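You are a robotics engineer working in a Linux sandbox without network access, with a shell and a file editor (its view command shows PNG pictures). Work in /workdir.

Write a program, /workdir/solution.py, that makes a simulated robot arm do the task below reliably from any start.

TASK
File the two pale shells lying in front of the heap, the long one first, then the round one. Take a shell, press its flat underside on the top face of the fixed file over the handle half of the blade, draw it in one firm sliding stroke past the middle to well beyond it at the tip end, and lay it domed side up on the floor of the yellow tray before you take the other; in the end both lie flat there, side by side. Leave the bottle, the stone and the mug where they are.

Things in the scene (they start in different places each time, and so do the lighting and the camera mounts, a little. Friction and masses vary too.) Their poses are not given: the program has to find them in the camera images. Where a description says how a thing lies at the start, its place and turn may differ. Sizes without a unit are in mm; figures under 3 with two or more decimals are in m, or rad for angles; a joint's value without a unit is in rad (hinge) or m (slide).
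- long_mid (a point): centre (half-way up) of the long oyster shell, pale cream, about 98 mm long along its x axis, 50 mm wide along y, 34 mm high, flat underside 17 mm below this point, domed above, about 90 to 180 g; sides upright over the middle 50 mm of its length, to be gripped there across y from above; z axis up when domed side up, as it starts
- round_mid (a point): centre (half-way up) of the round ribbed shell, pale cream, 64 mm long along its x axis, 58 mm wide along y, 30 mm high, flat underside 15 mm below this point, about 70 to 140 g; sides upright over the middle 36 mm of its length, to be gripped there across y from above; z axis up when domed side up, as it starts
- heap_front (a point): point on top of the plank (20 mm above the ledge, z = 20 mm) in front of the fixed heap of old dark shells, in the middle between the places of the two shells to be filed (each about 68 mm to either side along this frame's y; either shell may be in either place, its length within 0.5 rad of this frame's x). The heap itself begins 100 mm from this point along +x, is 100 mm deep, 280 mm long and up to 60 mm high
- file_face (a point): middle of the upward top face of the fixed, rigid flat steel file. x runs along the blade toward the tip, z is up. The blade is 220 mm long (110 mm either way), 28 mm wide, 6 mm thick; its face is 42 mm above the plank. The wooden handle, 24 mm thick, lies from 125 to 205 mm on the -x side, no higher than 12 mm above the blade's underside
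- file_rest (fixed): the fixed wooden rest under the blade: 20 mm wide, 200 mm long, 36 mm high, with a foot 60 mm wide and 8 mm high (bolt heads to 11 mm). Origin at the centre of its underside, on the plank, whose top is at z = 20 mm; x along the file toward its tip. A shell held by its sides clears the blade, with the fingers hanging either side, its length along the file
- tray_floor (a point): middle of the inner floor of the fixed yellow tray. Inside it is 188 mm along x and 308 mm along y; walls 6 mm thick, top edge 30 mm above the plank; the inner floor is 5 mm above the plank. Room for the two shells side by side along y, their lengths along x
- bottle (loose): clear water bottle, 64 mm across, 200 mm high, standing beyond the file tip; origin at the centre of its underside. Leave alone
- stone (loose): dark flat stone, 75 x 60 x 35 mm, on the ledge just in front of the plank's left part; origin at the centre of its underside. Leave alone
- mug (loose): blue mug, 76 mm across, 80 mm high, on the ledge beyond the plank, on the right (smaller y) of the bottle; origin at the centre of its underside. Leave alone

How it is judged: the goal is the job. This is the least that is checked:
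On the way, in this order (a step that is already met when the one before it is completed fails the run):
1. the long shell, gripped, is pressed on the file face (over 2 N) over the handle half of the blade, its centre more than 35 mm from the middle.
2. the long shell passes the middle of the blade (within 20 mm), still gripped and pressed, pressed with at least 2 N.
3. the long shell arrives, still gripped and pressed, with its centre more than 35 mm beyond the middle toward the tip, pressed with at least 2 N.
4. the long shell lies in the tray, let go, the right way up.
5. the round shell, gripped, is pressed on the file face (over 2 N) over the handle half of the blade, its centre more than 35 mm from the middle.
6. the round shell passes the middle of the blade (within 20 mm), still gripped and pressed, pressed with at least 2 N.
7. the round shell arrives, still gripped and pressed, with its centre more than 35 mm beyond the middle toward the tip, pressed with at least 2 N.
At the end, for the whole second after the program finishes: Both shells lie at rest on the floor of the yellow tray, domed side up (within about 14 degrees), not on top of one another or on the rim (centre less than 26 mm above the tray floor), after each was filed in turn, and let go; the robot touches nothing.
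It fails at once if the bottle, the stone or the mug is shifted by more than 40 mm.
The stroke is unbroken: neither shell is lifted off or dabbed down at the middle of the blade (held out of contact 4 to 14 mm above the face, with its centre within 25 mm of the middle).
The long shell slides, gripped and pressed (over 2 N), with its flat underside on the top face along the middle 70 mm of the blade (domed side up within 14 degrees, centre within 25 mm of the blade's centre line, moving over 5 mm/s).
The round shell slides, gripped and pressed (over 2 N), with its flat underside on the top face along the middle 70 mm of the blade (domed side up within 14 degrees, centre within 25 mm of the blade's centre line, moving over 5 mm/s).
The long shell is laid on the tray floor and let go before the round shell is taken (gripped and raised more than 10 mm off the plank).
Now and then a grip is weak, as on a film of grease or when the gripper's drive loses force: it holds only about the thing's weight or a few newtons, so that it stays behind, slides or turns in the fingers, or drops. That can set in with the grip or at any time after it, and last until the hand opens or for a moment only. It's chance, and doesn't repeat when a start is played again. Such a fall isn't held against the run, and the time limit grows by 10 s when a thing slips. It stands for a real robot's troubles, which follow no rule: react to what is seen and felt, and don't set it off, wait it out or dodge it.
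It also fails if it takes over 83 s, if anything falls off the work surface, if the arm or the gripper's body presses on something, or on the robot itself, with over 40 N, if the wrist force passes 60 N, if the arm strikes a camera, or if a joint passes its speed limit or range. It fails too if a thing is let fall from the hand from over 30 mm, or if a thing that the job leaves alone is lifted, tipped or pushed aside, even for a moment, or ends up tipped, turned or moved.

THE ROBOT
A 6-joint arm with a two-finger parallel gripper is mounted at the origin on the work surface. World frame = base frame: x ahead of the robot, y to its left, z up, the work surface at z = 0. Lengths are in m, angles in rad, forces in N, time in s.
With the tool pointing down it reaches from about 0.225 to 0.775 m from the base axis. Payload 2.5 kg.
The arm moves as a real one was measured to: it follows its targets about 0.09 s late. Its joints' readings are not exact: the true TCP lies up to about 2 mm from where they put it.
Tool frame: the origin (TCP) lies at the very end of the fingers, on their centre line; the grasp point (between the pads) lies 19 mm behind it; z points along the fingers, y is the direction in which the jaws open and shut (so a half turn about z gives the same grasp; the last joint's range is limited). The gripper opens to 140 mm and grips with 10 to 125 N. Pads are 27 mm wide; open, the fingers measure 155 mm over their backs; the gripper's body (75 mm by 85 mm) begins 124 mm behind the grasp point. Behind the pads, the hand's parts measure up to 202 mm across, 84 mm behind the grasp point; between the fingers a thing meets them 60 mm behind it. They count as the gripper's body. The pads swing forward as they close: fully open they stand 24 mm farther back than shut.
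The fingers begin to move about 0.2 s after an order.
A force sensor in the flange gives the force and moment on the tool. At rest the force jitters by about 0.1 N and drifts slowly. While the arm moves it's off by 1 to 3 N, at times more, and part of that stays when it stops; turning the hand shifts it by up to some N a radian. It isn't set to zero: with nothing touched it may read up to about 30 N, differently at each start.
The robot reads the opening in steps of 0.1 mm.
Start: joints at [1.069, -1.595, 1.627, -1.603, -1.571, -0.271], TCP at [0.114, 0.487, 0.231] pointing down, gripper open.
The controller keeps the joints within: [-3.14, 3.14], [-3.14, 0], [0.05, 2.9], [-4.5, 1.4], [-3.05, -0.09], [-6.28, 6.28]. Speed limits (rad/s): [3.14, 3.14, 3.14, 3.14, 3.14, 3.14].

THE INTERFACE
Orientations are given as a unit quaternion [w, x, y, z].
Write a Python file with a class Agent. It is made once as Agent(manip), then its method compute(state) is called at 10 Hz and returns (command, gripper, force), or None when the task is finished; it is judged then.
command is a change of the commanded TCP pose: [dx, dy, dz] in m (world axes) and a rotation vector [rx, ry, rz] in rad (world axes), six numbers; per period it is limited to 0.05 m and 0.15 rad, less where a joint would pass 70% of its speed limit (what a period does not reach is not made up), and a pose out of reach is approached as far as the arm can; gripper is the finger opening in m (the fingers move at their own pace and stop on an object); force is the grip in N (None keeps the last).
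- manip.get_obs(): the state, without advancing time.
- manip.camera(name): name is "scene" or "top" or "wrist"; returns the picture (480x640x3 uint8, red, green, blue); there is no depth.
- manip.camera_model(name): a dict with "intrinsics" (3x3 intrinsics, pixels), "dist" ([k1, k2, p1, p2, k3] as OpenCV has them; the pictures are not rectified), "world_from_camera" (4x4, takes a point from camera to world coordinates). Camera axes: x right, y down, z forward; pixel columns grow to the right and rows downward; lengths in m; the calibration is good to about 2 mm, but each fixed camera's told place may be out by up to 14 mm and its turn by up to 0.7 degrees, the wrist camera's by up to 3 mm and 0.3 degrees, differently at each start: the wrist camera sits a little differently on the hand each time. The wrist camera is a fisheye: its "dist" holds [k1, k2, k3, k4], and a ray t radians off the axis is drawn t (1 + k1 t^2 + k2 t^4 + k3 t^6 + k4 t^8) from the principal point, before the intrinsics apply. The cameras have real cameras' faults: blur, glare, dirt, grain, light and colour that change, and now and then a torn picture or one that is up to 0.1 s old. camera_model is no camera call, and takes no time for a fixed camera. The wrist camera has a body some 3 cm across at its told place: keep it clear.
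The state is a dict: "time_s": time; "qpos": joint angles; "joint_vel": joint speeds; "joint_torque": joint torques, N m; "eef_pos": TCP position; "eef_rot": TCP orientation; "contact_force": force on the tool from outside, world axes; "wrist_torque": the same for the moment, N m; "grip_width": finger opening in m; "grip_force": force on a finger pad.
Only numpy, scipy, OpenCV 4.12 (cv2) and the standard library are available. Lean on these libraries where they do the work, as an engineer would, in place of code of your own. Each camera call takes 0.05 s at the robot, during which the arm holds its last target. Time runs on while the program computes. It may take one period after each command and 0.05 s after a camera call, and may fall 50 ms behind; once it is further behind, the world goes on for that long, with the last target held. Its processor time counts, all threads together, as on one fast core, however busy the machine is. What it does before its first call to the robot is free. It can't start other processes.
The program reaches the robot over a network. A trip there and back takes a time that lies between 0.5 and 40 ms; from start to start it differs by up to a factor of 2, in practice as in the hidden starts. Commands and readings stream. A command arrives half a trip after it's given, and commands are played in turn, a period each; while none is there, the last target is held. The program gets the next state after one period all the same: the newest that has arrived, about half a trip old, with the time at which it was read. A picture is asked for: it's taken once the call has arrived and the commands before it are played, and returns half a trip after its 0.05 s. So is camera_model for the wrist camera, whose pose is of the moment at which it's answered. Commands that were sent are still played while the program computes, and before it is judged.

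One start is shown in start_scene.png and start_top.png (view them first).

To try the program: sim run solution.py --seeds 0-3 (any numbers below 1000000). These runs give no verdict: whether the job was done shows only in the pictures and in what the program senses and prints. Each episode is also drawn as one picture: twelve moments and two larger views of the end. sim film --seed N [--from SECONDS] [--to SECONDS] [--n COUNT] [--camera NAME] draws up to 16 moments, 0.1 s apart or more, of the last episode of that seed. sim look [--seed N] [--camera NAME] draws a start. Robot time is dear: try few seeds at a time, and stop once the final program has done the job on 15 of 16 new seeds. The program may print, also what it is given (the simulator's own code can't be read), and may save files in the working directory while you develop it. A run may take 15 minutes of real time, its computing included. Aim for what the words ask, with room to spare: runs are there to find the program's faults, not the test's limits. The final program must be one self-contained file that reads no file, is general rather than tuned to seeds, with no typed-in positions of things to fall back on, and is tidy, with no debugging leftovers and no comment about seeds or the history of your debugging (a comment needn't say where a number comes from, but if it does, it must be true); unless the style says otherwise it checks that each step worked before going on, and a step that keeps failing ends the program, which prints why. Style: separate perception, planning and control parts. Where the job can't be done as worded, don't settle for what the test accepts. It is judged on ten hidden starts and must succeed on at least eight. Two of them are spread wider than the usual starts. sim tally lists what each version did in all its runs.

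View /workdir/start_scene.png

View /workdir/start_top.png

```bash
cd /workdir; ls -la; sim --help; sim run --help; sim film --help; sim look --help; nproc; python3 -V
```

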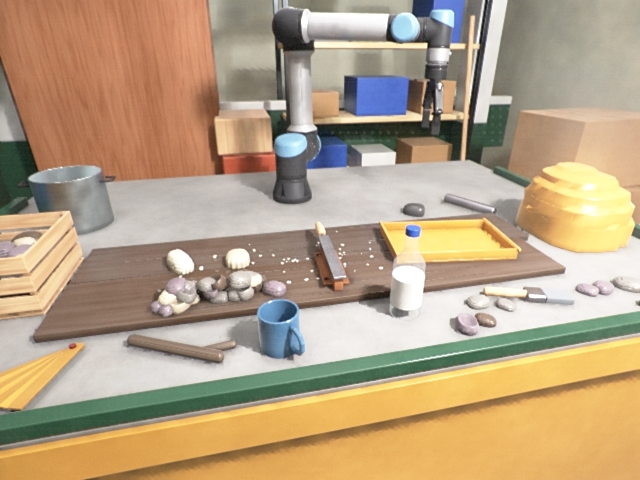

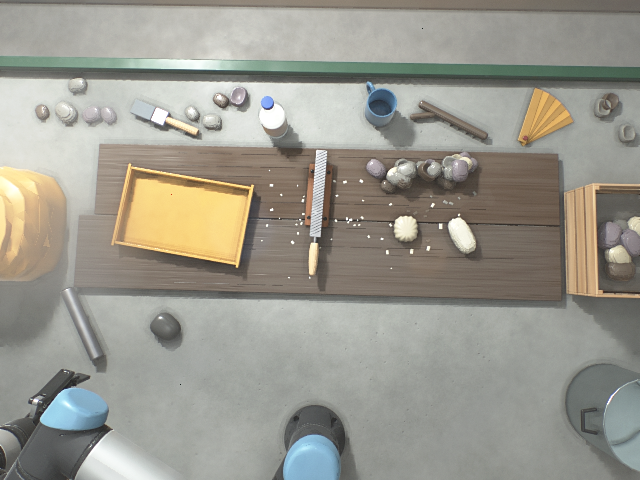

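```text
total 820
drwxr-xr-x  3 agent agent   4096 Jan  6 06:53 .
drwxr-xr-x 23 root  root    4096 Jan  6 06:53 ..
drwxr-xr-x  2 agent agent   4096 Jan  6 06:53 pics
-rw-r--r--  1 agent agent 405405 Jan  1  1970 start_scene.png
-rw-r--r--  1 agent agent 420203 Jan  1  1970 start_top.png
usage: sim [-h] {run,look,film,tally} ...

positional arguments:
  {run,look,film,tally}

options:
  -h, --help            show this help message and exit
usage: sim run [-h] [--seeds SEEDS] [--film] program

positional arguments:
  program

options:
  -h, --help     show this help message and exit
  --seeds SEEDS
  --film
usage: sim film [-h] [--seed SEED] [--from START] [--to STOP] [--n N]
                [--camera CAMERA]

options:
  -h, --help       show this help message and exit
  --seed SEED
  --from START
  --to STOP
  --n N
  --camera CAMERA
usage: sim look [-h] [--seed SEED] [--camera CAMERA]

options:
  -h, --help       show this help message and exit
  --seed SEED
  --camera CAMERA
4
Python 3.13.15
```

```bash
cd /workdir; for s in 0 1 2 3 4 5; do sim look --seed $s --camera top; done; sim look --seed 0 --camera wrist; sim look --seed 1;  ls pics; python3 -c "import cv2,scipy,numpy;print(cv2.__version__,scipy.__version__,numpy.__version__)"
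```

```text
picture: /workdir/pics/look_1.png
picture: /workdir/pics/look_2.png
picture: /workdir/pics/look_3.png
picture: /workdir/pics/look_4.png
picture: /workdir/pics/look_5.png
picture: /workdir/pics/look_6.png
picture: /workdir/pics/look_7.png
picture: /workdir/pics/look_8.png
look_1.png
look_2.png
look_3.png
look_4.png
look_5.png
look_6.png
look_7.png
look_8.png
4.12.0 1.16.1 2.3.5
```

```bash
cd /workdir; python3 -c "
import cv2,numpy as np
im=[cv2.imread(f'pics/look_{i}.png') for i in range(1,9)]
print([i.shape for i in im])
cv2.imwrite('m.png',np.vstack([np.hstack(im[i:i+2]) for i in range(0,8,2)]))"
```

View /workdir/m.png

```text
[(480, 640, 3), (480, 640, 3), (480, 640, 3), (480, 640, 3), (480, 640, 3), (480, 640, 3), (480, 640, 3), (480, 640, 3)]
```

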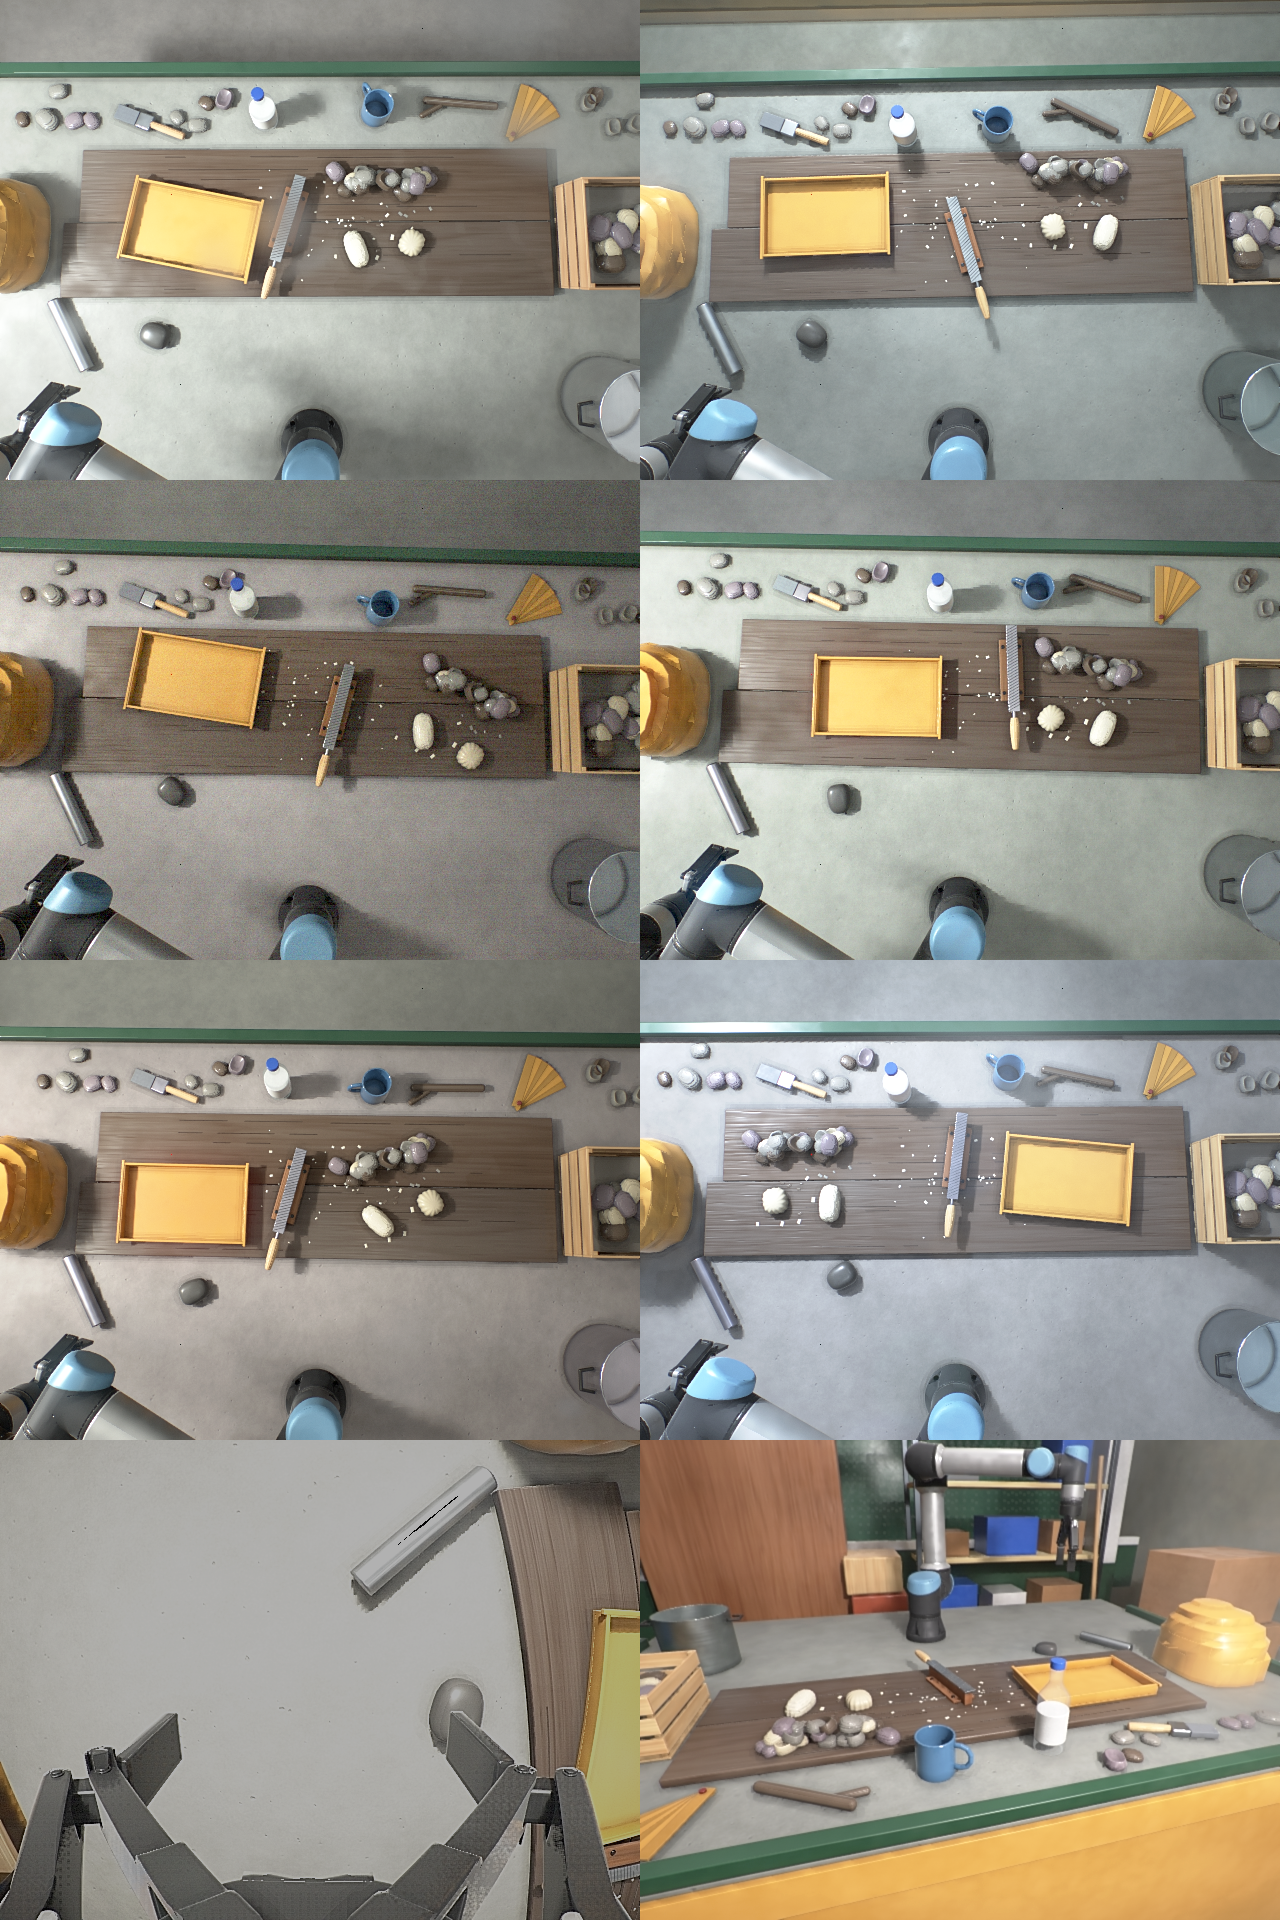

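```bash
cd /workdir; mkdir -p d; cat > probe.py <<'E'
import numpy as np, cv2, pickle, time
np.set_printoptions(precision=4,suppress=True)
class Agent:
    def __init__(s,m): s.m=m
    def compute(s,st):
        print(st)
        out={}
        for n in ('top','scene','wrist'):
            cm=s.m.camera_model(n); print(n,cm); out[n]=(s.m.camera(n),cm)
        out['st']=st
        pickle.dump(out,open('d/probe.pkl','wb'))
        return None
E
sim run probe.py --seeds 0; ls d pics
```

```text
seed 0: ran (1.56 s)
  peaks (forces smoothed over 0.04 s; joint_speed as a share of its limit): {'wrist_N': 0.02, 'joint_speed': 0.0}
  printed:
    {'time_s': 0.0, 'qpos': array([ 1.0687, -1.5945,  1.6272, -1.6035, -1.5708, -0.2713]), 'joint_vel': array([ 0.0013, -0.0009, -0.0031, -0.0014, -0.0027,  0.0003]), 'joint_torque': array([  0.0021, -22.6355, -23.7107,  -2.6442,   0.0032,   0.0016]), 'eef_pos': array([0.1144, 0.4867, 0.2312]), 'eef_rot': array([ 0.    ,  0.7838,  0.621 , -0.    ]), 'contact_force': array([  5.2602,   9.5219, -15.9116]), 'wrist_torque': array([ 0.2491, -0.3152, -0.1055]), 'grip_force': 0.0, 'grip_width': 0.13996499999999998}
    top {'intrinsics': array([[489.59,   0.  , 316.41],
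           [  0.  , 489.59, 217.19],
           [  0.  ,   0.  ,   1.  ]]), 'dist': array([0., 0., 0., 0., 0.]), 'world_from_camera': array([[-0.013 , -0.9944,  0.1052,  0.4271],
           [-0.9999,  0.0128, -0.0025, -0.0094],
           [ 0.0012, -0.1052, -0.9945,  1.2641],
           [ 0.    ,  0.    ,  0.    ,  1.    ]])}
    scene {'intrinsics': array([[390.29,   0.  , 325.39],
           [  0.  , 389.74, 240.27],
           [  0.  ,   0.  ,   1.  ]]), 'dist': array([-0.0514,  0.0587, -0.0005,  0.0008, -0.0193]), 'world_from_camera': array([[ 0.2322,  0.4408, -0.867 ,  1.393 ],
           [ 0.9726, -0.0965,  0.2115, -0.2071],
           [ 0.0096, -0.8924, -0.4512,  0.5157],
           [ 0.    ,  0.    ,  0.    ,  1.    ]])}
    wrist {'intrinsics': array([[419.3,   0. , 319.5],
           [  0. , 419. , 239.5],
           [  0. ,   0. ,   1. ]]), 'dist': array([-0.012,  0.   ,  0.   ,  0.   ]), 'world_from_camera': array([[ 0.9734, -0.2234, -0.0502,  0.1346],
           [-0.229 , -0.9496, -0.2139,  0.5563],
           [ 0.0001,  0.2197, -0.9756,  0.4555],
           [ 0.    ,  0.    ,  0.    ,  1.    ]])}
1 run
d:
probe.pkl

pics:
look_1.png
look_2.png
look_3.png
look_4.png
look_5.png
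look_6.png
look_7.png
look_8.png
```

```bash
cd /workdir; mkdir -p tops; for i in 1 2 3 4 5 6; do cp pics/look_$i.png tops/s$((i-1)).png; done; for s in $(seq 6 35); do p=$(sim look --seed $s --camera top | awk '{print $2}'); cp $p tops/s$s.png; done; python3 -c "
import cv2,numpy as np
im=[cv2.imread(f'tops/s{i}.png')[60:350] for i in range(6,36)]
for k,im in enumerate([im[:15],im[15:]]):
  cv2.imwrite(f'm{k}.png',np.vstack([np.hstack(im[i:i+3]) for i in range(0,15,3)]))"
```

View /workdir/m0.png

View /workdir/m1.png

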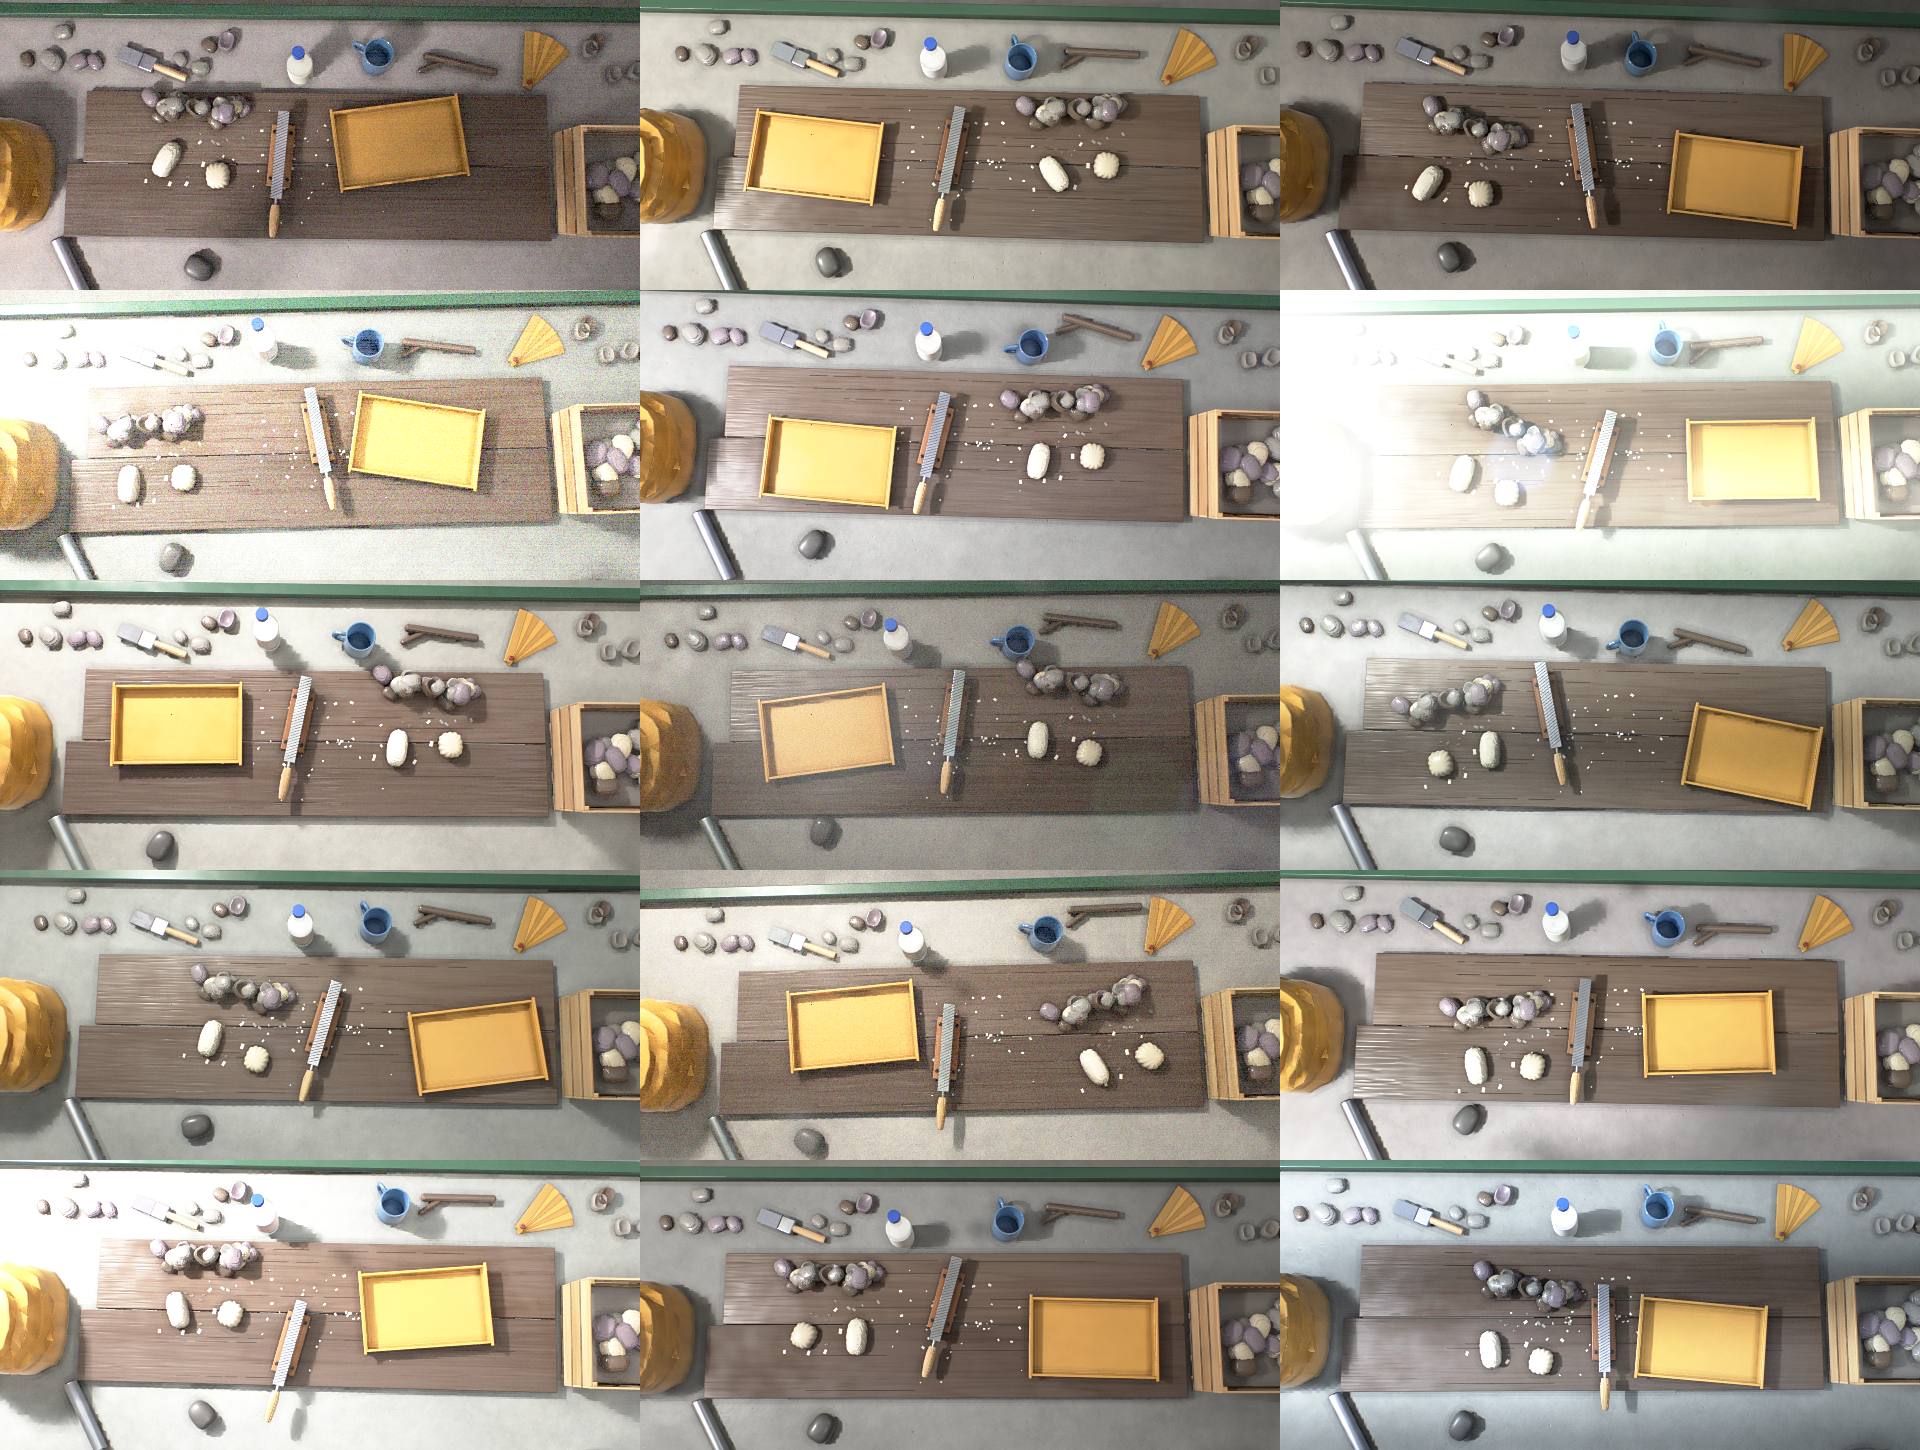

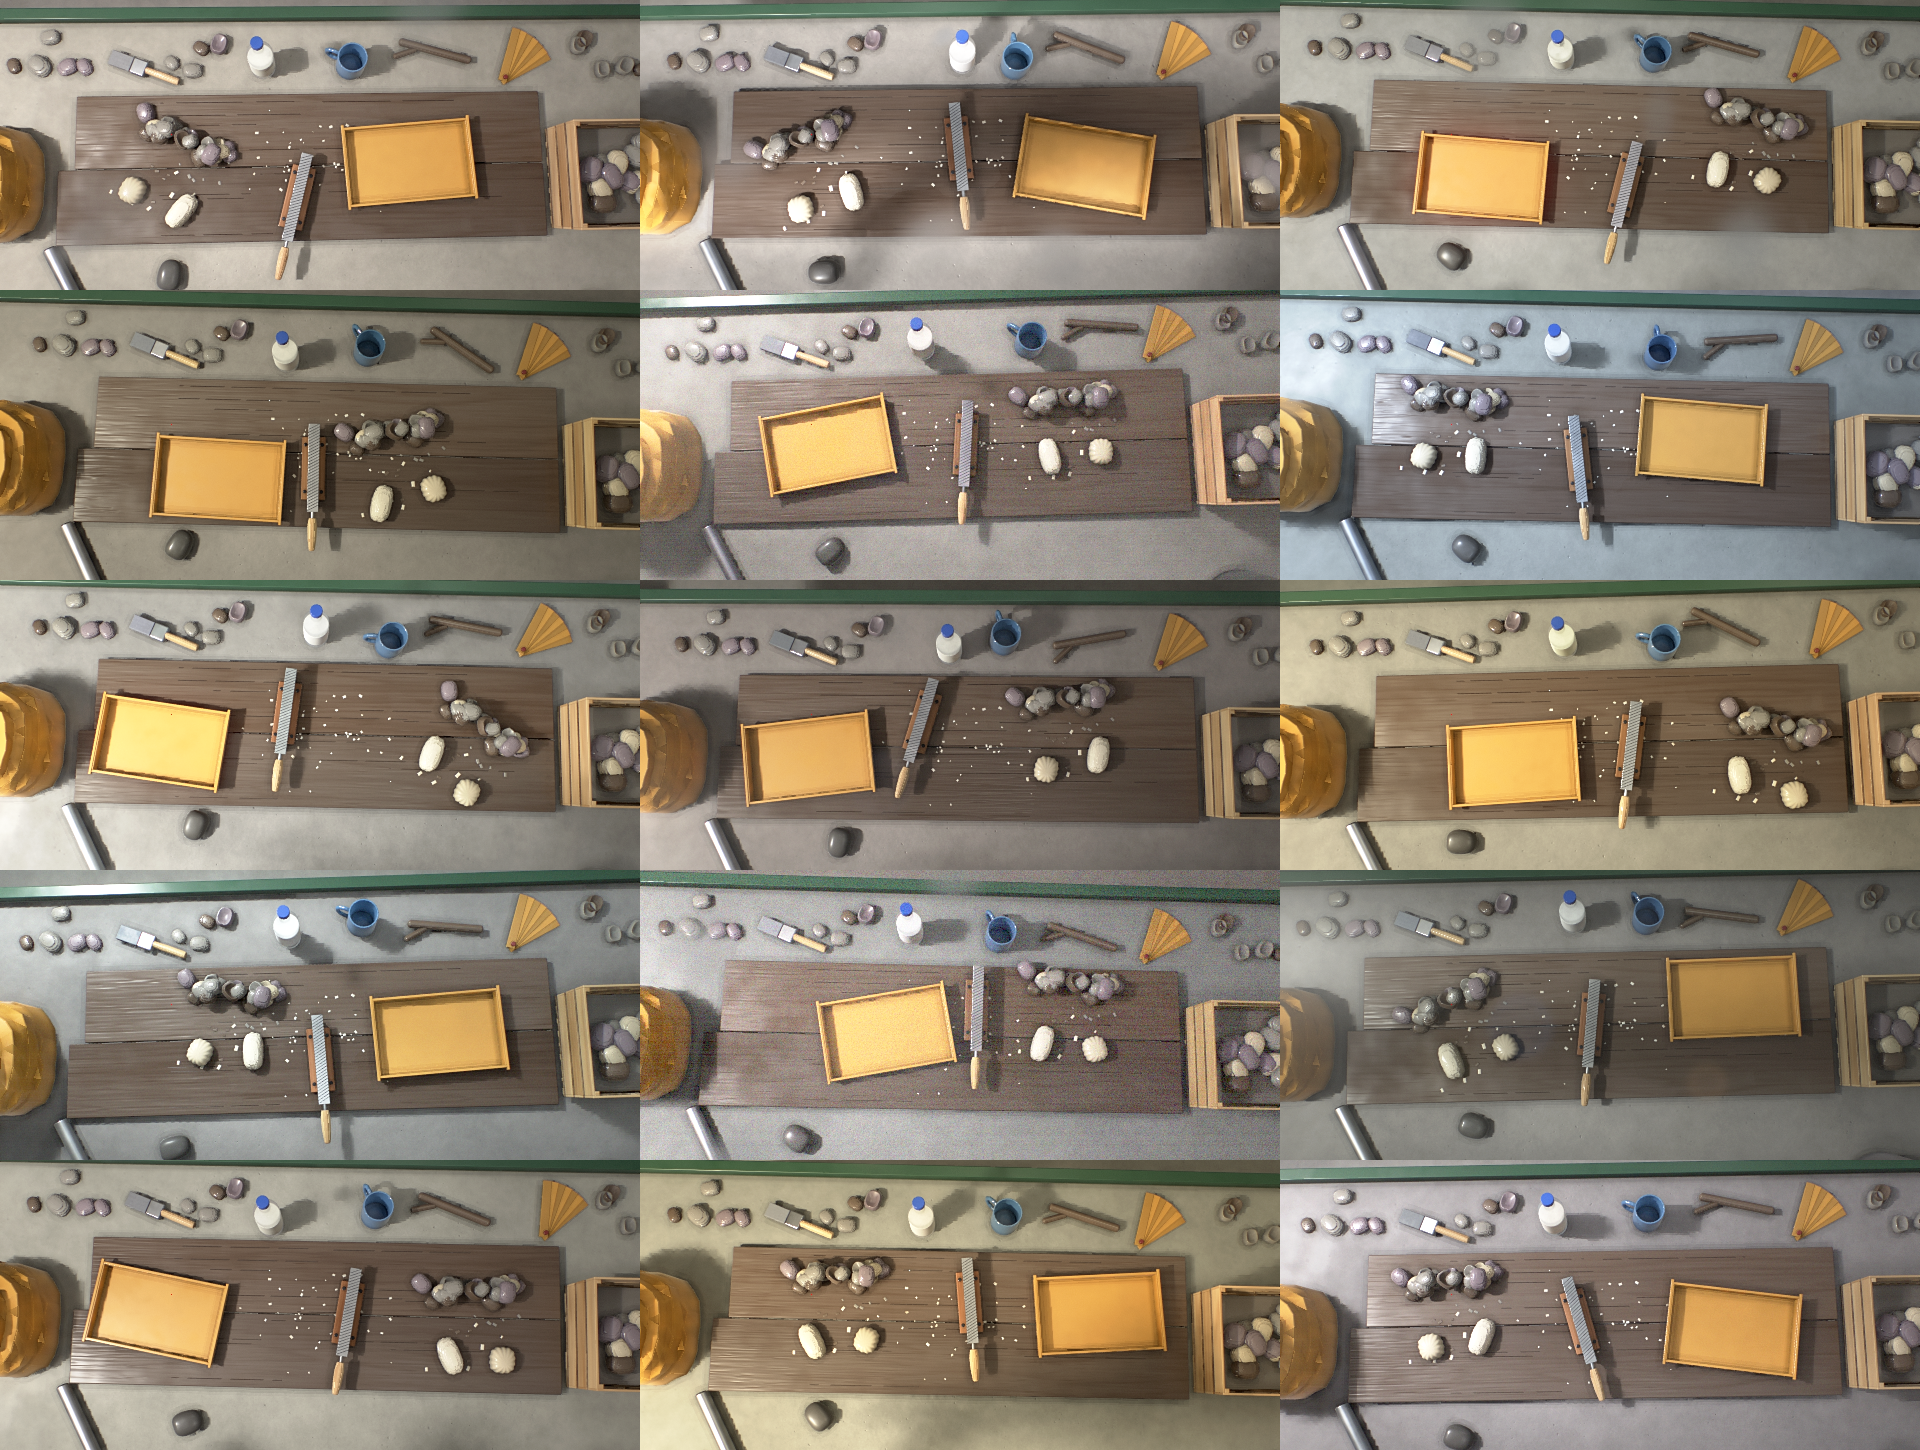

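```bash
cd /workdir; cat > per.py <<'E'
import numpy as np, cv2
from dataclasses import dataclass
PLANK_Z=0.020; FILE_Z=0.062; TRAY_Z=0.025; RIM_Z=0.050

@dataclass
class Pose:
    xy: np.ndarray
    yaw: float
    score: float = 0.0
    def at(self, along, across=0.0):
        c, s = np.cos(self.yaw), np.sin(self.yaw)
        return self.xy + np.array([c*along - s*across, s*along + c*across])

class View:
    def __init__(self, image, model):
        self.image=image.astype(np.float32); self.K=np.array(model['intrinsics'],float); self.dist=np.array(model['dist'],float); self.T=np.array(model['world_from_camera'],float)
    def project(self, pts):
        cam=(pts-self.T[:3,3])@self.T[:3,:3]
        cam=cam.reshape(-1,1,3)
        z=np.zeros(3)
        if len(self.dist)==4: px=cv2.fisheye.projectPoints(cam,z,z,self.K,self.dist)[0]
        else: px=cv2.projectPoints(cam,z,z,self.K,self.dist)[0]
        return px.reshape(pts.shape[:-1]+(2,))
    def plan(self, frame, z, half, res):
        n=[int(round(h/res)) for h in half]
        step=8
        ...
E
cat > c.py <<'E'
import numpy as np, cv2, pickle, time
cm=pickle.load(open('d/probe.pkl','rb'))['top'][1]
K=cm['intrinsics'];T=cm['world_from_camera']
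def plan(img,z,c,half,res):
    n=[int(round(h/res)) for h in half]
    u,v=np.meshgrid(np.arange(-n[0],n[0]+1)*res,np.arange(-n[1],n[1]+1)*res,indexing='ij')
    P=np.stack([u+c[0],v+c[1],np.full_like(u,z)],-1)
    q=(P-T[:3,3])@T[:3,:3]; px=(q@K.T); px=(px[...,:2]/px[...,2:]).astype(np.float32)
    return cv2.remap(img,px,None,cv2.INTER_LINEAR,borderMode=cv2.BORDER_REPLICATE)
ims=[]
for s in (0,11,13,9):
    im=cv2.imread(f'tops/s{s}.png'); p=plan(im,0.062,(0.55,0.0),(0.28,0.3),0.001)[::-1,::-1]; ims.append(p)
cv2.imwrite('m.png',np.vstack([np.hstack(ims[:2]),np.hstack(ims[2:])]))
E
python3 c.py
```

View /workdir/m.png

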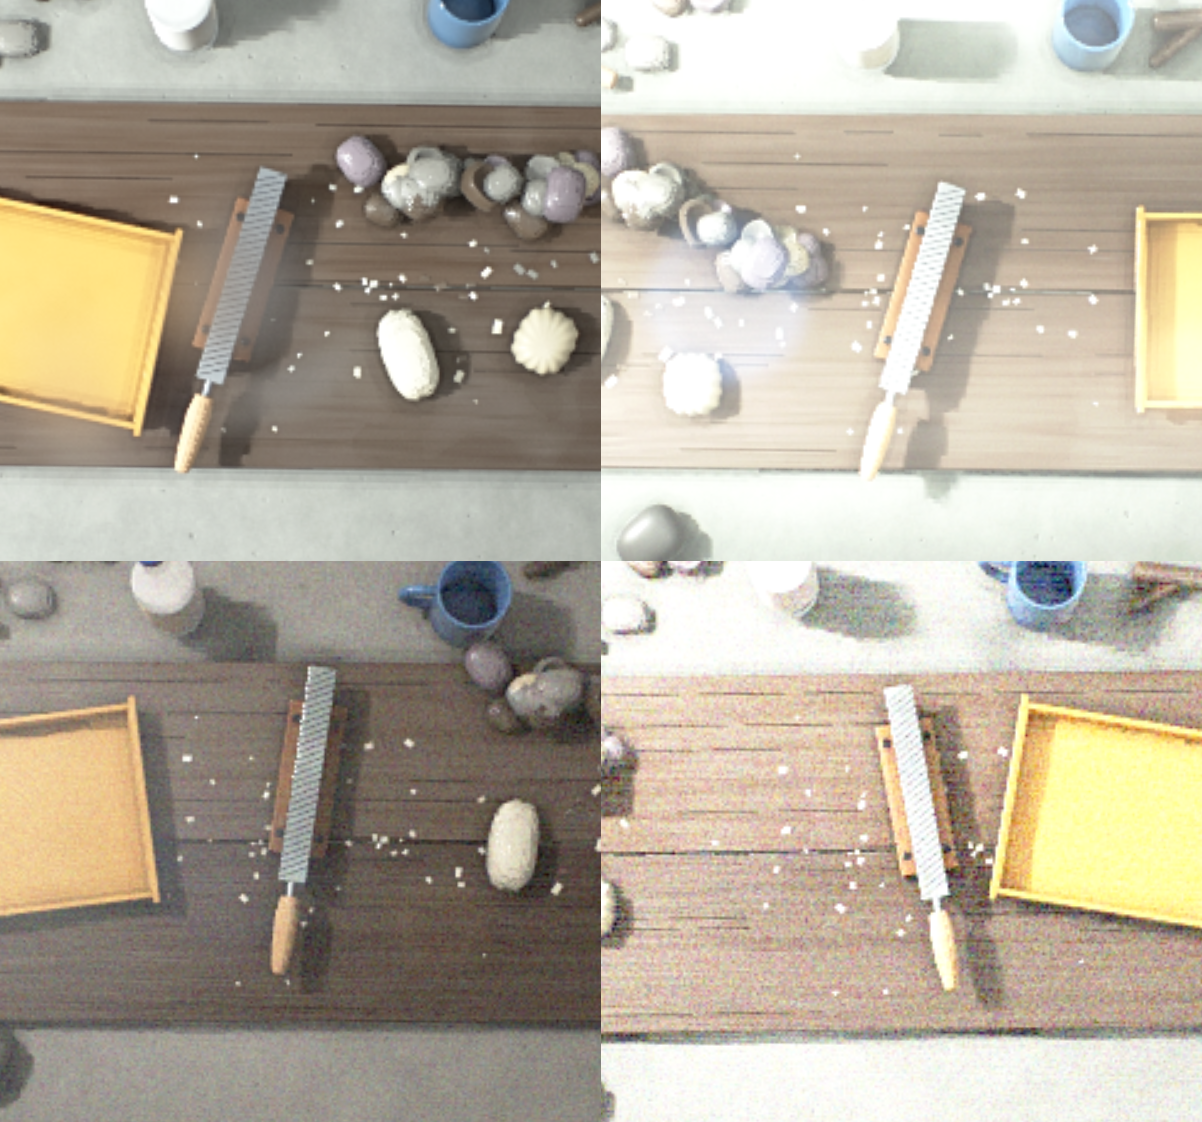

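```bash
cd /workdir; cat > per.py <<'E'
from dataclasses import dataclass
from typing import Callable

import cv2
import numpy as np
from scipy import ndimage
from scipy.spatial.transform import Rotation

# ------------------------------------------------------------------ geometry

PLANK_Z = 0.020
FILE_Z = PLANK_Z + 0.042
TRAY_Z = PLANK_Z + 0.005
RIM_Z = PLANK_Z + 0.030
SHELL_SPACING = 0.136
REACH = (0.225, 0.775)


@dataclass
class Pose:
    """A place and heading on the work surface, with the score of its match."""
    xy: np.ndarray
    yaw: float
    score: float = 0.0

    def at(self, along, across=0.0):
        c, s = np.cos(self.yaw), np.sin(self.yaw)
        return self.xy + np.array([c * along - s * across, s * along + c * across])

    def local(self, xy):
        c, s = np.cos(self.yaw), np.sin(self.yaw)
        dx, dy = np.asarray(xy)[:2] - self.xy
        return np.array([c * dx + s * dy, c * dy - s * dx])


# ---------------------------------------------------------------- perception

BRIGHT = (1 / 3, 1 / 3, 1 / 3)
BLUE = (0.0, 0.0, 1.0)
WARM = (1.0, 0.0, -1.0)
YELLOW = (0.5, 0.5, -1.0)


def box(u, v, half_u, half_v):
    """Signed distance to a rectangle's outline."""
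    return np.maximum(np.abs(u) - half_u, np.abs(v) - half_v)


def oval(u, v, half_u, half_v, power):
    """Approximate signed distance to a superellipse's outline."""
    level = (np.abs(u / half_u) ** power + np.abs(v / half_v) ** power) ** (1 / power)
    return np.hypot(u, v) * (1 - 1 / np.maximum(level, 1e-6)) - half_v * (level < 1e-6)


@dataclass(frozen=True)
class Pattern:
    """A thing's look from above: a shape that stands out from a margin round it."""
    outline: Callable       # (u, v) -> signed distance, negative inside
    extent: tuple           # half length and half width
    margin: float
    depth: float            # how far inside the outline the picture is compared
    colours: tuple          # colour mixes in which the shape is the brighter part

    def render(self, yaw, res):
        """Template and mask at a heading; rows run along x and columns along y."""
        c, s = np.cos(yaw), np.sin(yaw)
        a, b = np.add(self.extent, self.margin)
        nx, ny = int((abs(c) * a + abs(s) * b) / res) + 1, int((abs(s) * a + abs(c) * b) / res) + 1
        x, y = np.mgrid[-nx:nx + 1, -ny:ny + 1] * res
        d = self.outline(c * x + s * y, c * y - s * x)
        mask = (d < self.margin) & (d > -self.depth)
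        return np.clip(0.5 - d / (1.5 * res), 0, 1).astype(np.float32), mask.astype(np.float32)


BLADE = Pattern(lambda u, v: box(u, v, 0.110, 0.014), (0.110, 0.014), 0.012, 1.0,
                (BLUE, tuple(-w for w in WARM)))
TRAY = Pattern(lambda u, v: box(u, v, 0.100, 0.160), (0.100, 0.160), 0.020, 0.035, (YELLOW,))
LONG_TOP = Pattern(lambda u, v: oval(u, v, 0.049, 0.025, 2.6), (0.049, 0.025), 0.014, 1.0, (BRIGHT,))
ROUND_TOP = Pattern(lambda u, v: oval(u, v, 0.032, 0.031, 2.2), (0.032, 0.031), 0.014, 1.0, (BRIGHT,))


class View:
    """A picture together with its camera's model."""

    def __init__(self, image, model):
        self.image = image
        self.intrinsics = np.array(model["intrinsics"], float)
        self.dist = np.array(model["dist"], float)
        self.pose = np.array(model["world_from_camera"], float)

    def project(self, points):
        local = ((points - self.pose[:3, 3]) @ self.pose[:3, :3]).reshape(-1, 1, 3)
        lens = cv2.fisheye if len(self.dist) == 4 else cv2
        pixels = lens.projectPoints(local, np.zeros(3), np.zeros(3), self.intrinsics, self.dist)[0]
        return pixels.reshape(points.shape[:-1] + (2,))

    def plan(self, centre, z, half, res):
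        """The picture redrawn on the level plane at height z, and its first cell's place."""
        coarse = 8
        n = np.ceil(np.divide(half, res * coarse)).astype(int)
        i, j = np.mgrid[-n[0]:n[0] + 1, -n[1]:n[1] + 1] * res * coarse
        grid = self.project(np.dstack([centre[0] + i, centre[1] + j, np.full_like(i, z)]))
        pixels = cv2.resize(grid.astype(np.float32), None, fx=coarse, fy=coarse)
        pixels = np.ascontiguousarray(pixels[coarse // 2:-coarse // 2, coarse // 2:-coarse // 2])
        footprint = (self.pose[2, 3] - z) / self.intrinsics[0, 0]
        smooth = cv2.GaussianBlur(self.image, None, max(0.6, 0.5 * res / footprint))
        plan = cv2.remap(smooth, pixels, None, cv2.INTER_LINEAR, borderMode=cv2.BORDER_REPLICATE)
        return plan.astype(np.float32), np.asarray(centre) - n * res * coarse + res / 2


def match(view, pattern, z, centre, half, yaws, res, count=1):
    """The best fits of a pattern within half of centre, by normalised correlation."""
    half = np.broadcast_to(half, 2)
    plan, origin = view.plan(centre, z, half + np.hypot(*pattern.extent) + 2 * pattern.margin, res)
    channels = [plan @ np.float32(mix) for mix in pattern.colours]
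    channels = [c - c.mean() for c in channels]
    lo = np.round((centre - half - origin) / res).astype(int)
    hi = np.round((centre + half - origin) / res).astype(int) + 1
    scores = []
    for yaw in yaws:
        template, mask = pattern.render(yaw, res)
        a, b = np.array(template.shape) // 2
        window = np.s_[lo[0] - a:hi[0] + a, lo[1] - b:hi[1] + b]
        fits = [cv2.matchTemplate(c[window], template, cv2.TM_CCOEFF_NORMED, mask=mask) for c in channels]
        scores.append(np.mean([np.where(np.abs(f) <= 1, f, 0) for f in fits], axis=0))
    scores = np.array(scores)
    best = scores.max(axis=0)
    peaks = np.argwhere(best == ndimage.maximum_filter(best, int(0.04 / res)))
    poses = []
    for i, j in sorted(peaks, key=lambda p: -best[tuple(p)])[:count]:
        k = scores[:, i, j].argmax()
        cell = lo + [subcell(scores[k, :, j], i), subcell(scores[k, i, :], j)]
        near = scores[:, max(i - 2, 0):i + 3, max(j - 2, 0):j + 3].max(axis=(1, 2))
        yaw = np.interp(subcell(near, k), np.arange(len(yaws)), yaws)
        poses.append(Pose(origin + cell * res, float(yaw), float(best[i, j])))
    return poses


def subcell(values, k):
    """Index of the peak at k, refined with a parabola."""
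    if 0 < k < len(values) - 1:
        bend = values[k - 1] - 2 * values[k] + values[k + 1]
        if bend < 0:
            return k + float(np.clip(0.5 * (values[k - 1] - values[k + 1]) / bend, -0.5, 0.5))
    return float(k)


def survey(view):
    centre, half = np.array([0.53, 0.0]), np.array([0.25, 0.62])
    yaws = np.arange(-0.64, 0.65, 0.08)
    tray = match(view, TRAY, RIM_Z, centre, half, yaws, 0.006,2)
    blade = match(view, BLADE, FILE_Z, centre, half, yaws, 0.004,2)
    longs = match(view, LONG_TOP, PLANK_Z + 0.015, centre, half, np.arange(-1.2, 1.21, 0.2), 0.004, 6)
    rounds = match(view, ROUND_TOP, PLANK_Z + 0.015, centre, half, [0.0], 0.004, 8)
    pairs=[(a.score+b.score,a,b) for a in longs for b in rounds if abs(np.linalg.norm(a.xy-b.xy)-SHELL_SPACING)<0.05]
    pairs.sort(key=lambda p:-p[0])
    return tray,blade,pairs
E
cat > t.py <<'E'
from per import *
import pickle,time
cv2.setNumThreads(1)
cm=pickle.load(open('d/probe.pkl','rb'))['top'][1]
f=lambda p:'(%.3f %.3f %5.2f|%.2f)'%(*p.xy,p.yaw,p.score)
for s in range(36):
    v=View(cv2.imread(f'tops/s{s}.png')[...,::-1].copy(),cm);t=time.time()
    tr,bl,pr=survey(v)
    print(s,'%.2f'%(time.time()-t),f(tr[0]),'%.2f'%tr[1].score,f(bl[0]),'%.2f'%bl[1].score,f(pr[0][1]),f(pr[0][2]),'%.3f'%np.linalg.norm(pr[0][1].xy-pr[0][2].xy),['%.2f'%p[0] for p in pr[:3]])
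E
python3 t.py
```

```text
0 2.76 (0.533 0.300 -0.21|0.86) 0.49 (0.555 0.058 -0.30|0.79) 0.47 (0.475 -0.108  0.33|0.91) (0.491 -0.247  0.00|0.92) 0.140 ['1.83', '1.68', '1.58']
1 2.78 (0.567 0.317  0.02|0.90) 0.43 (0.500 -0.029  0.28|0.84) 0.67 (0.517 -0.386 -0.42|0.92) (0.534 -0.254  0.00|0.91) 0.133 ['1.83', '1.58', '1.57']
2 2.88 (0.610 0.292 -0.17|0.91) 0.41 (0.531 -0.067 -0.27|0.78) 0.43 (0.469 -0.276 -0.03|0.91) (0.406 -0.392  0.00|0.89) 0.131 ['1.80', '1.64', '1.53']
3 2.79 (0.562 0.186 -0.03|0.92) 0.45 (0.620 -0.152  0.01|0.78) 0.46 (0.476 -0.377 -0.49|0.93) (0.504 -0.247  0.00|0.91) 0.133 ['1.84', '1.63', '1.61']
4 2.81 (0.498 0.320 -0.04|0.90) 0.48 (0.524 0.055 -0.28|0.80) 0.51 (0.445 -0.162  0.76|0.87) (0.491 -0.295  0.00|0.91) 0.141 ['1.78', '1.63', '1.58']
5 2.91 (0.550 -0.289 -0.10|0.89) 0.54 (0.608 -0.014 -0.13|0.84) 0.49 (0.500 0.311 -0.08|0.86) (0.509 0.450  0.00|0.87) 0.139 ['1.73', '1.44', '1.30']
6 2.77 (0.592 -0.219  0.11|0.91) 0.38 (0.565 0.078 -0.09|0.84) 0.44 (0.557 0.371 -0.48|0.87) (0.513 0.240  0.00|0.86) 0.138 ['1.73', '1.51', '1.43']
7 2.86 (0.564 0.343 -0.14|0.91) 0.45 (0.577 -0.001 -0.20|0.80) 0.46 (0.513 -0.255  0.55|0.94) (0.533 -0.388  0.00|0.91) 0.134 ['1.85', '1.70', '1.40']
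8 2.76 (0.498 -0.356 -0.14|0.93) 0.46 (0.581 0.022  0.14|0.84) 0.55 (0.498 0.417 -0.55|0.85) (0.469 0.284  0.00|0.83) 0.136 ['1.68', '1.52', '1.46']
9 3.20 (0.571 -0.264 -0.16|0.94) 0.51 (0.599 -0.015  0.17|0.84) 0.45 (0.474 0.465 -0.12|0.78) (0.488 0.327  0.00|0.83) 0.139 ['1.61', '1.43', '1.32']
10 3.11 (0.525 0.308 -0.10|0.93) 0.54 (0.584 0.041 -0.25|0.85) 0.49 (0.520 -0.215 -0.30|0.89) (0.531 -0.352  0.00|0.93) 0.138 ['1.82', '1.66', '1.59']
11 2.84 (0.523 -0.400  0.00|0.85) 0.47 (0.543 -0.022 -0.29|0.81) 0.75 (0.496 0.330 -0.28|0.69) (0.449 0.218  0.00|0.69) 0.122 ['1.39', '1.34', '1.34']
12 2.95 (0.595 0.338 -0.00|0.92) 0.42 (0.601 0.034 -0.21|0.82) 0.53 (0.531 -0.214 -0.19|0.93) (0.537 -0.349  0.00|0.93) 0.135 ['1.86', '1.56', '1.55']
13 2.74 (0.574 0.314  0.13|0.84) 0.39 (0.613 -0.006 -0.14|0.80) 0.52 (0.549 -0.215 -0.16|0.89) (0.515 -0.344  0.00|0.91) 0.133 ['1.81', '1.63', '1.58']
14 2.84 (0.505 -0.399 -0.22|0.90) 0.53 (0.633 0.107  0.19|0.76) 0.56 (0.532 0.261 -0.04|0.81) (0.500 0.385  0.00|0.87) 0.129 ['1.68', '1.39', '1.38']
15 2.76 (0.505 -0.411  0.10|0.91) 0.54 (0.561 -0.030 -0.30|0.82) 0.46 (0.538 0.259 -0.37|0.86) (0.482 0.141  0.00|0.86) 0.130 ['1.72', '1.52', '1.51']
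16 2.75 (0.564 0.249  0.08|0.92) 0.54 (0.506 0.014 -0.09|0.81) 0.42 (0.456 -0.354  0.54|0.94) (0.481 -0.494  0.00|0.94) 0.142 ['1.87', '1.67', '1.59']
17 2.76 (0.538 -0.291  0.01|0.95) 0.61 (0.568 0.025 -0.11|0.85) 0.43 (0.464 0.296  0.15|0.86) (0.460 0.153  0.00|0.88) 0.143 ['1.74', '1.58', '1.53']
18 2.74 (0.576 -0.285  0.06|0.95) 0.44 (0.494 0.054 -0.29|0.81) 0.51 (0.587 0.345  0.21|0.82) (0.572 0.210  0.00|0.82) 0.136 ['1.64', '1.47', '1.42']
19 2.76 (0.502 -0.352 -0.04|0.92) 0.49 (0.600 0.015 -0.28|0.77) 0.48 (0.513 0.243 -0.07|0.85) (0.518 0.378  0.00|0.85) 0.135 ['1.70', '1.46', '1.41']
20 2.85 (0.493 -0.272 -0.10|0.94) 0.53 (0.527 -0.030  0.01|0.88) 0.49 (0.479 0.259  0.11|0.89) (0.449 0.132  0.00|0.90) 0.130 ['1.79', '1.61', '1.55']
21 3.17 (0.542 -0.243  0.07|0.94) 0.40 (0.456 0.037 -0.24|0.80) 0.47 (0.430 0.332 -0.71|0.86) (0.481 0.456  0.00|0.88) 0.135 ['1.74', '1.53', '1.52']
22 2.96 (0.528 -0.334 -0.18|0.87) 0.60 (0.582 -0.017  0.09|0.88) 0.51 (0.474 0.257  0.29|0.89) (0.431 0.383  0.00|0.89) 0.133 ['1.78', '1.59', '1.45']
23 4.05 (0.511 0.275 -0.09|0.94) 0.42 (0.491 -0.086 -0.26|0.80) 0.48 (0.523 -0.315 -0.26|0.91) (0.493 -0.439  0.00|0.89) 0.127 ['1.80', '1.66', '1.43']
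24 3.29 (0.482 0.233 -0.07|0.90) 0.47 (0.504 -0.003 -0.03|0.76) 0.49 (0.415 -0.170 -0.26|0.91) (0.450 -0.301  0.00|0.92) 0.136 ['1.83', '1.66', '1.59']
25 3.91 (0.568 0.311  0.18|0.90) 0.43 (0.564 -0.035 -0.07|0.83) 0.53 (0.533 -0.245  0.19|0.90) (0.545 -0.375  0.00|0.92) 0.131 ['1.82', '1.64', '1.60']
26 2.97 (0.572 -0.275 -0.10|0.93) 0.61 (0.526 0.035  0.09|0.87) 0.52 (0.544 0.297 -0.06|0.83) (0.544 0.428  0.00|0.82) 0.131 ['1.65', '1.40', '1.30']
27 2.95 (0.551 0.380 -0.16|0.93) 0.61 (0.623 0.063 -0.14|0.82) 0.49 (0.511 -0.299 -0.41|0.91) (0.414 -0.383  0.00|0.91) 0.129 ['1.82', '1.68', '1.34']
28 2.78 (0.511 0.360  0.10|0.88) 0.41 (0.593 0.077 -0.31|0.80) 0.50 (0.508 -0.366 -0.22|0.92) (0.474 -0.233  0.00|0.90) 0.137 ['1.82', '1.62', '1.61']
29 2.93 (0.496 0.196  0.06|0.91) 0.38 (0.537 -0.097 -0.14|0.80) 0.53 (0.458 -0.367  0.11|0.92) (0.407 -0.501  0.00|0.95) 0.144 ['1.87', '1.67', '1.61']
30 3.59 (0.539 -0.318  0.07|0.89) 0.55 (0.475 -0.021  0.07|0.85) 0.54 (0.503 0.151 -0.02|0.87) (0.502 0.285  0.00|0.87) 0.134 ['1.74', '1.47', '1.35']
31 3.23 (0.548 0.165  0.16|0.90) 0.38 (0.591 -0.063 -0.05|0.72) 0.41 (0.515 -0.225 -0.36|0.92) (0.499 -0.357  0.00|0.93) 0.133 ['1.85', '1.60', '1.57']
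32 2.78 (0.630 -0.357  0.02|0.91) 0.53 (0.565 0.001 -0.09|0.81) 0.46 (0.478 0.360  0.37|0.82) (0.511 0.221  0.00|0.87) 0.142 ['1.69', '1.52', '1.51']
33 2.80 (0.575 0.388 -0.22|0.89) 0.51 (0.571 -0.093 -0.18|0.81) 0.45 (0.457 -0.343  0.34|0.94) (0.444 -0.474  0.00|0.96) 0.131 ['1.90', '1.69', '1.61']
34 2.97 (0.564 -0.368  0.04|0.91) 0.41 (0.596 -0.046  0.06|0.78) 0.46 (0.501 0.356  0.47|0.83) (0.502 0.219  0.00|0.86) 0.137 ['1.69', '1.53', '1.49']
35 3.04 (0.522 -0.353 -0.14|0.89) 0.56 (0.546 0.031  0.27|0.78) 0.54 (0.514 0.282 -0.36|0.83) (0.491 0.411  0.00|0.86) 0.130 ['1.69', '1.47', '1.41']
```

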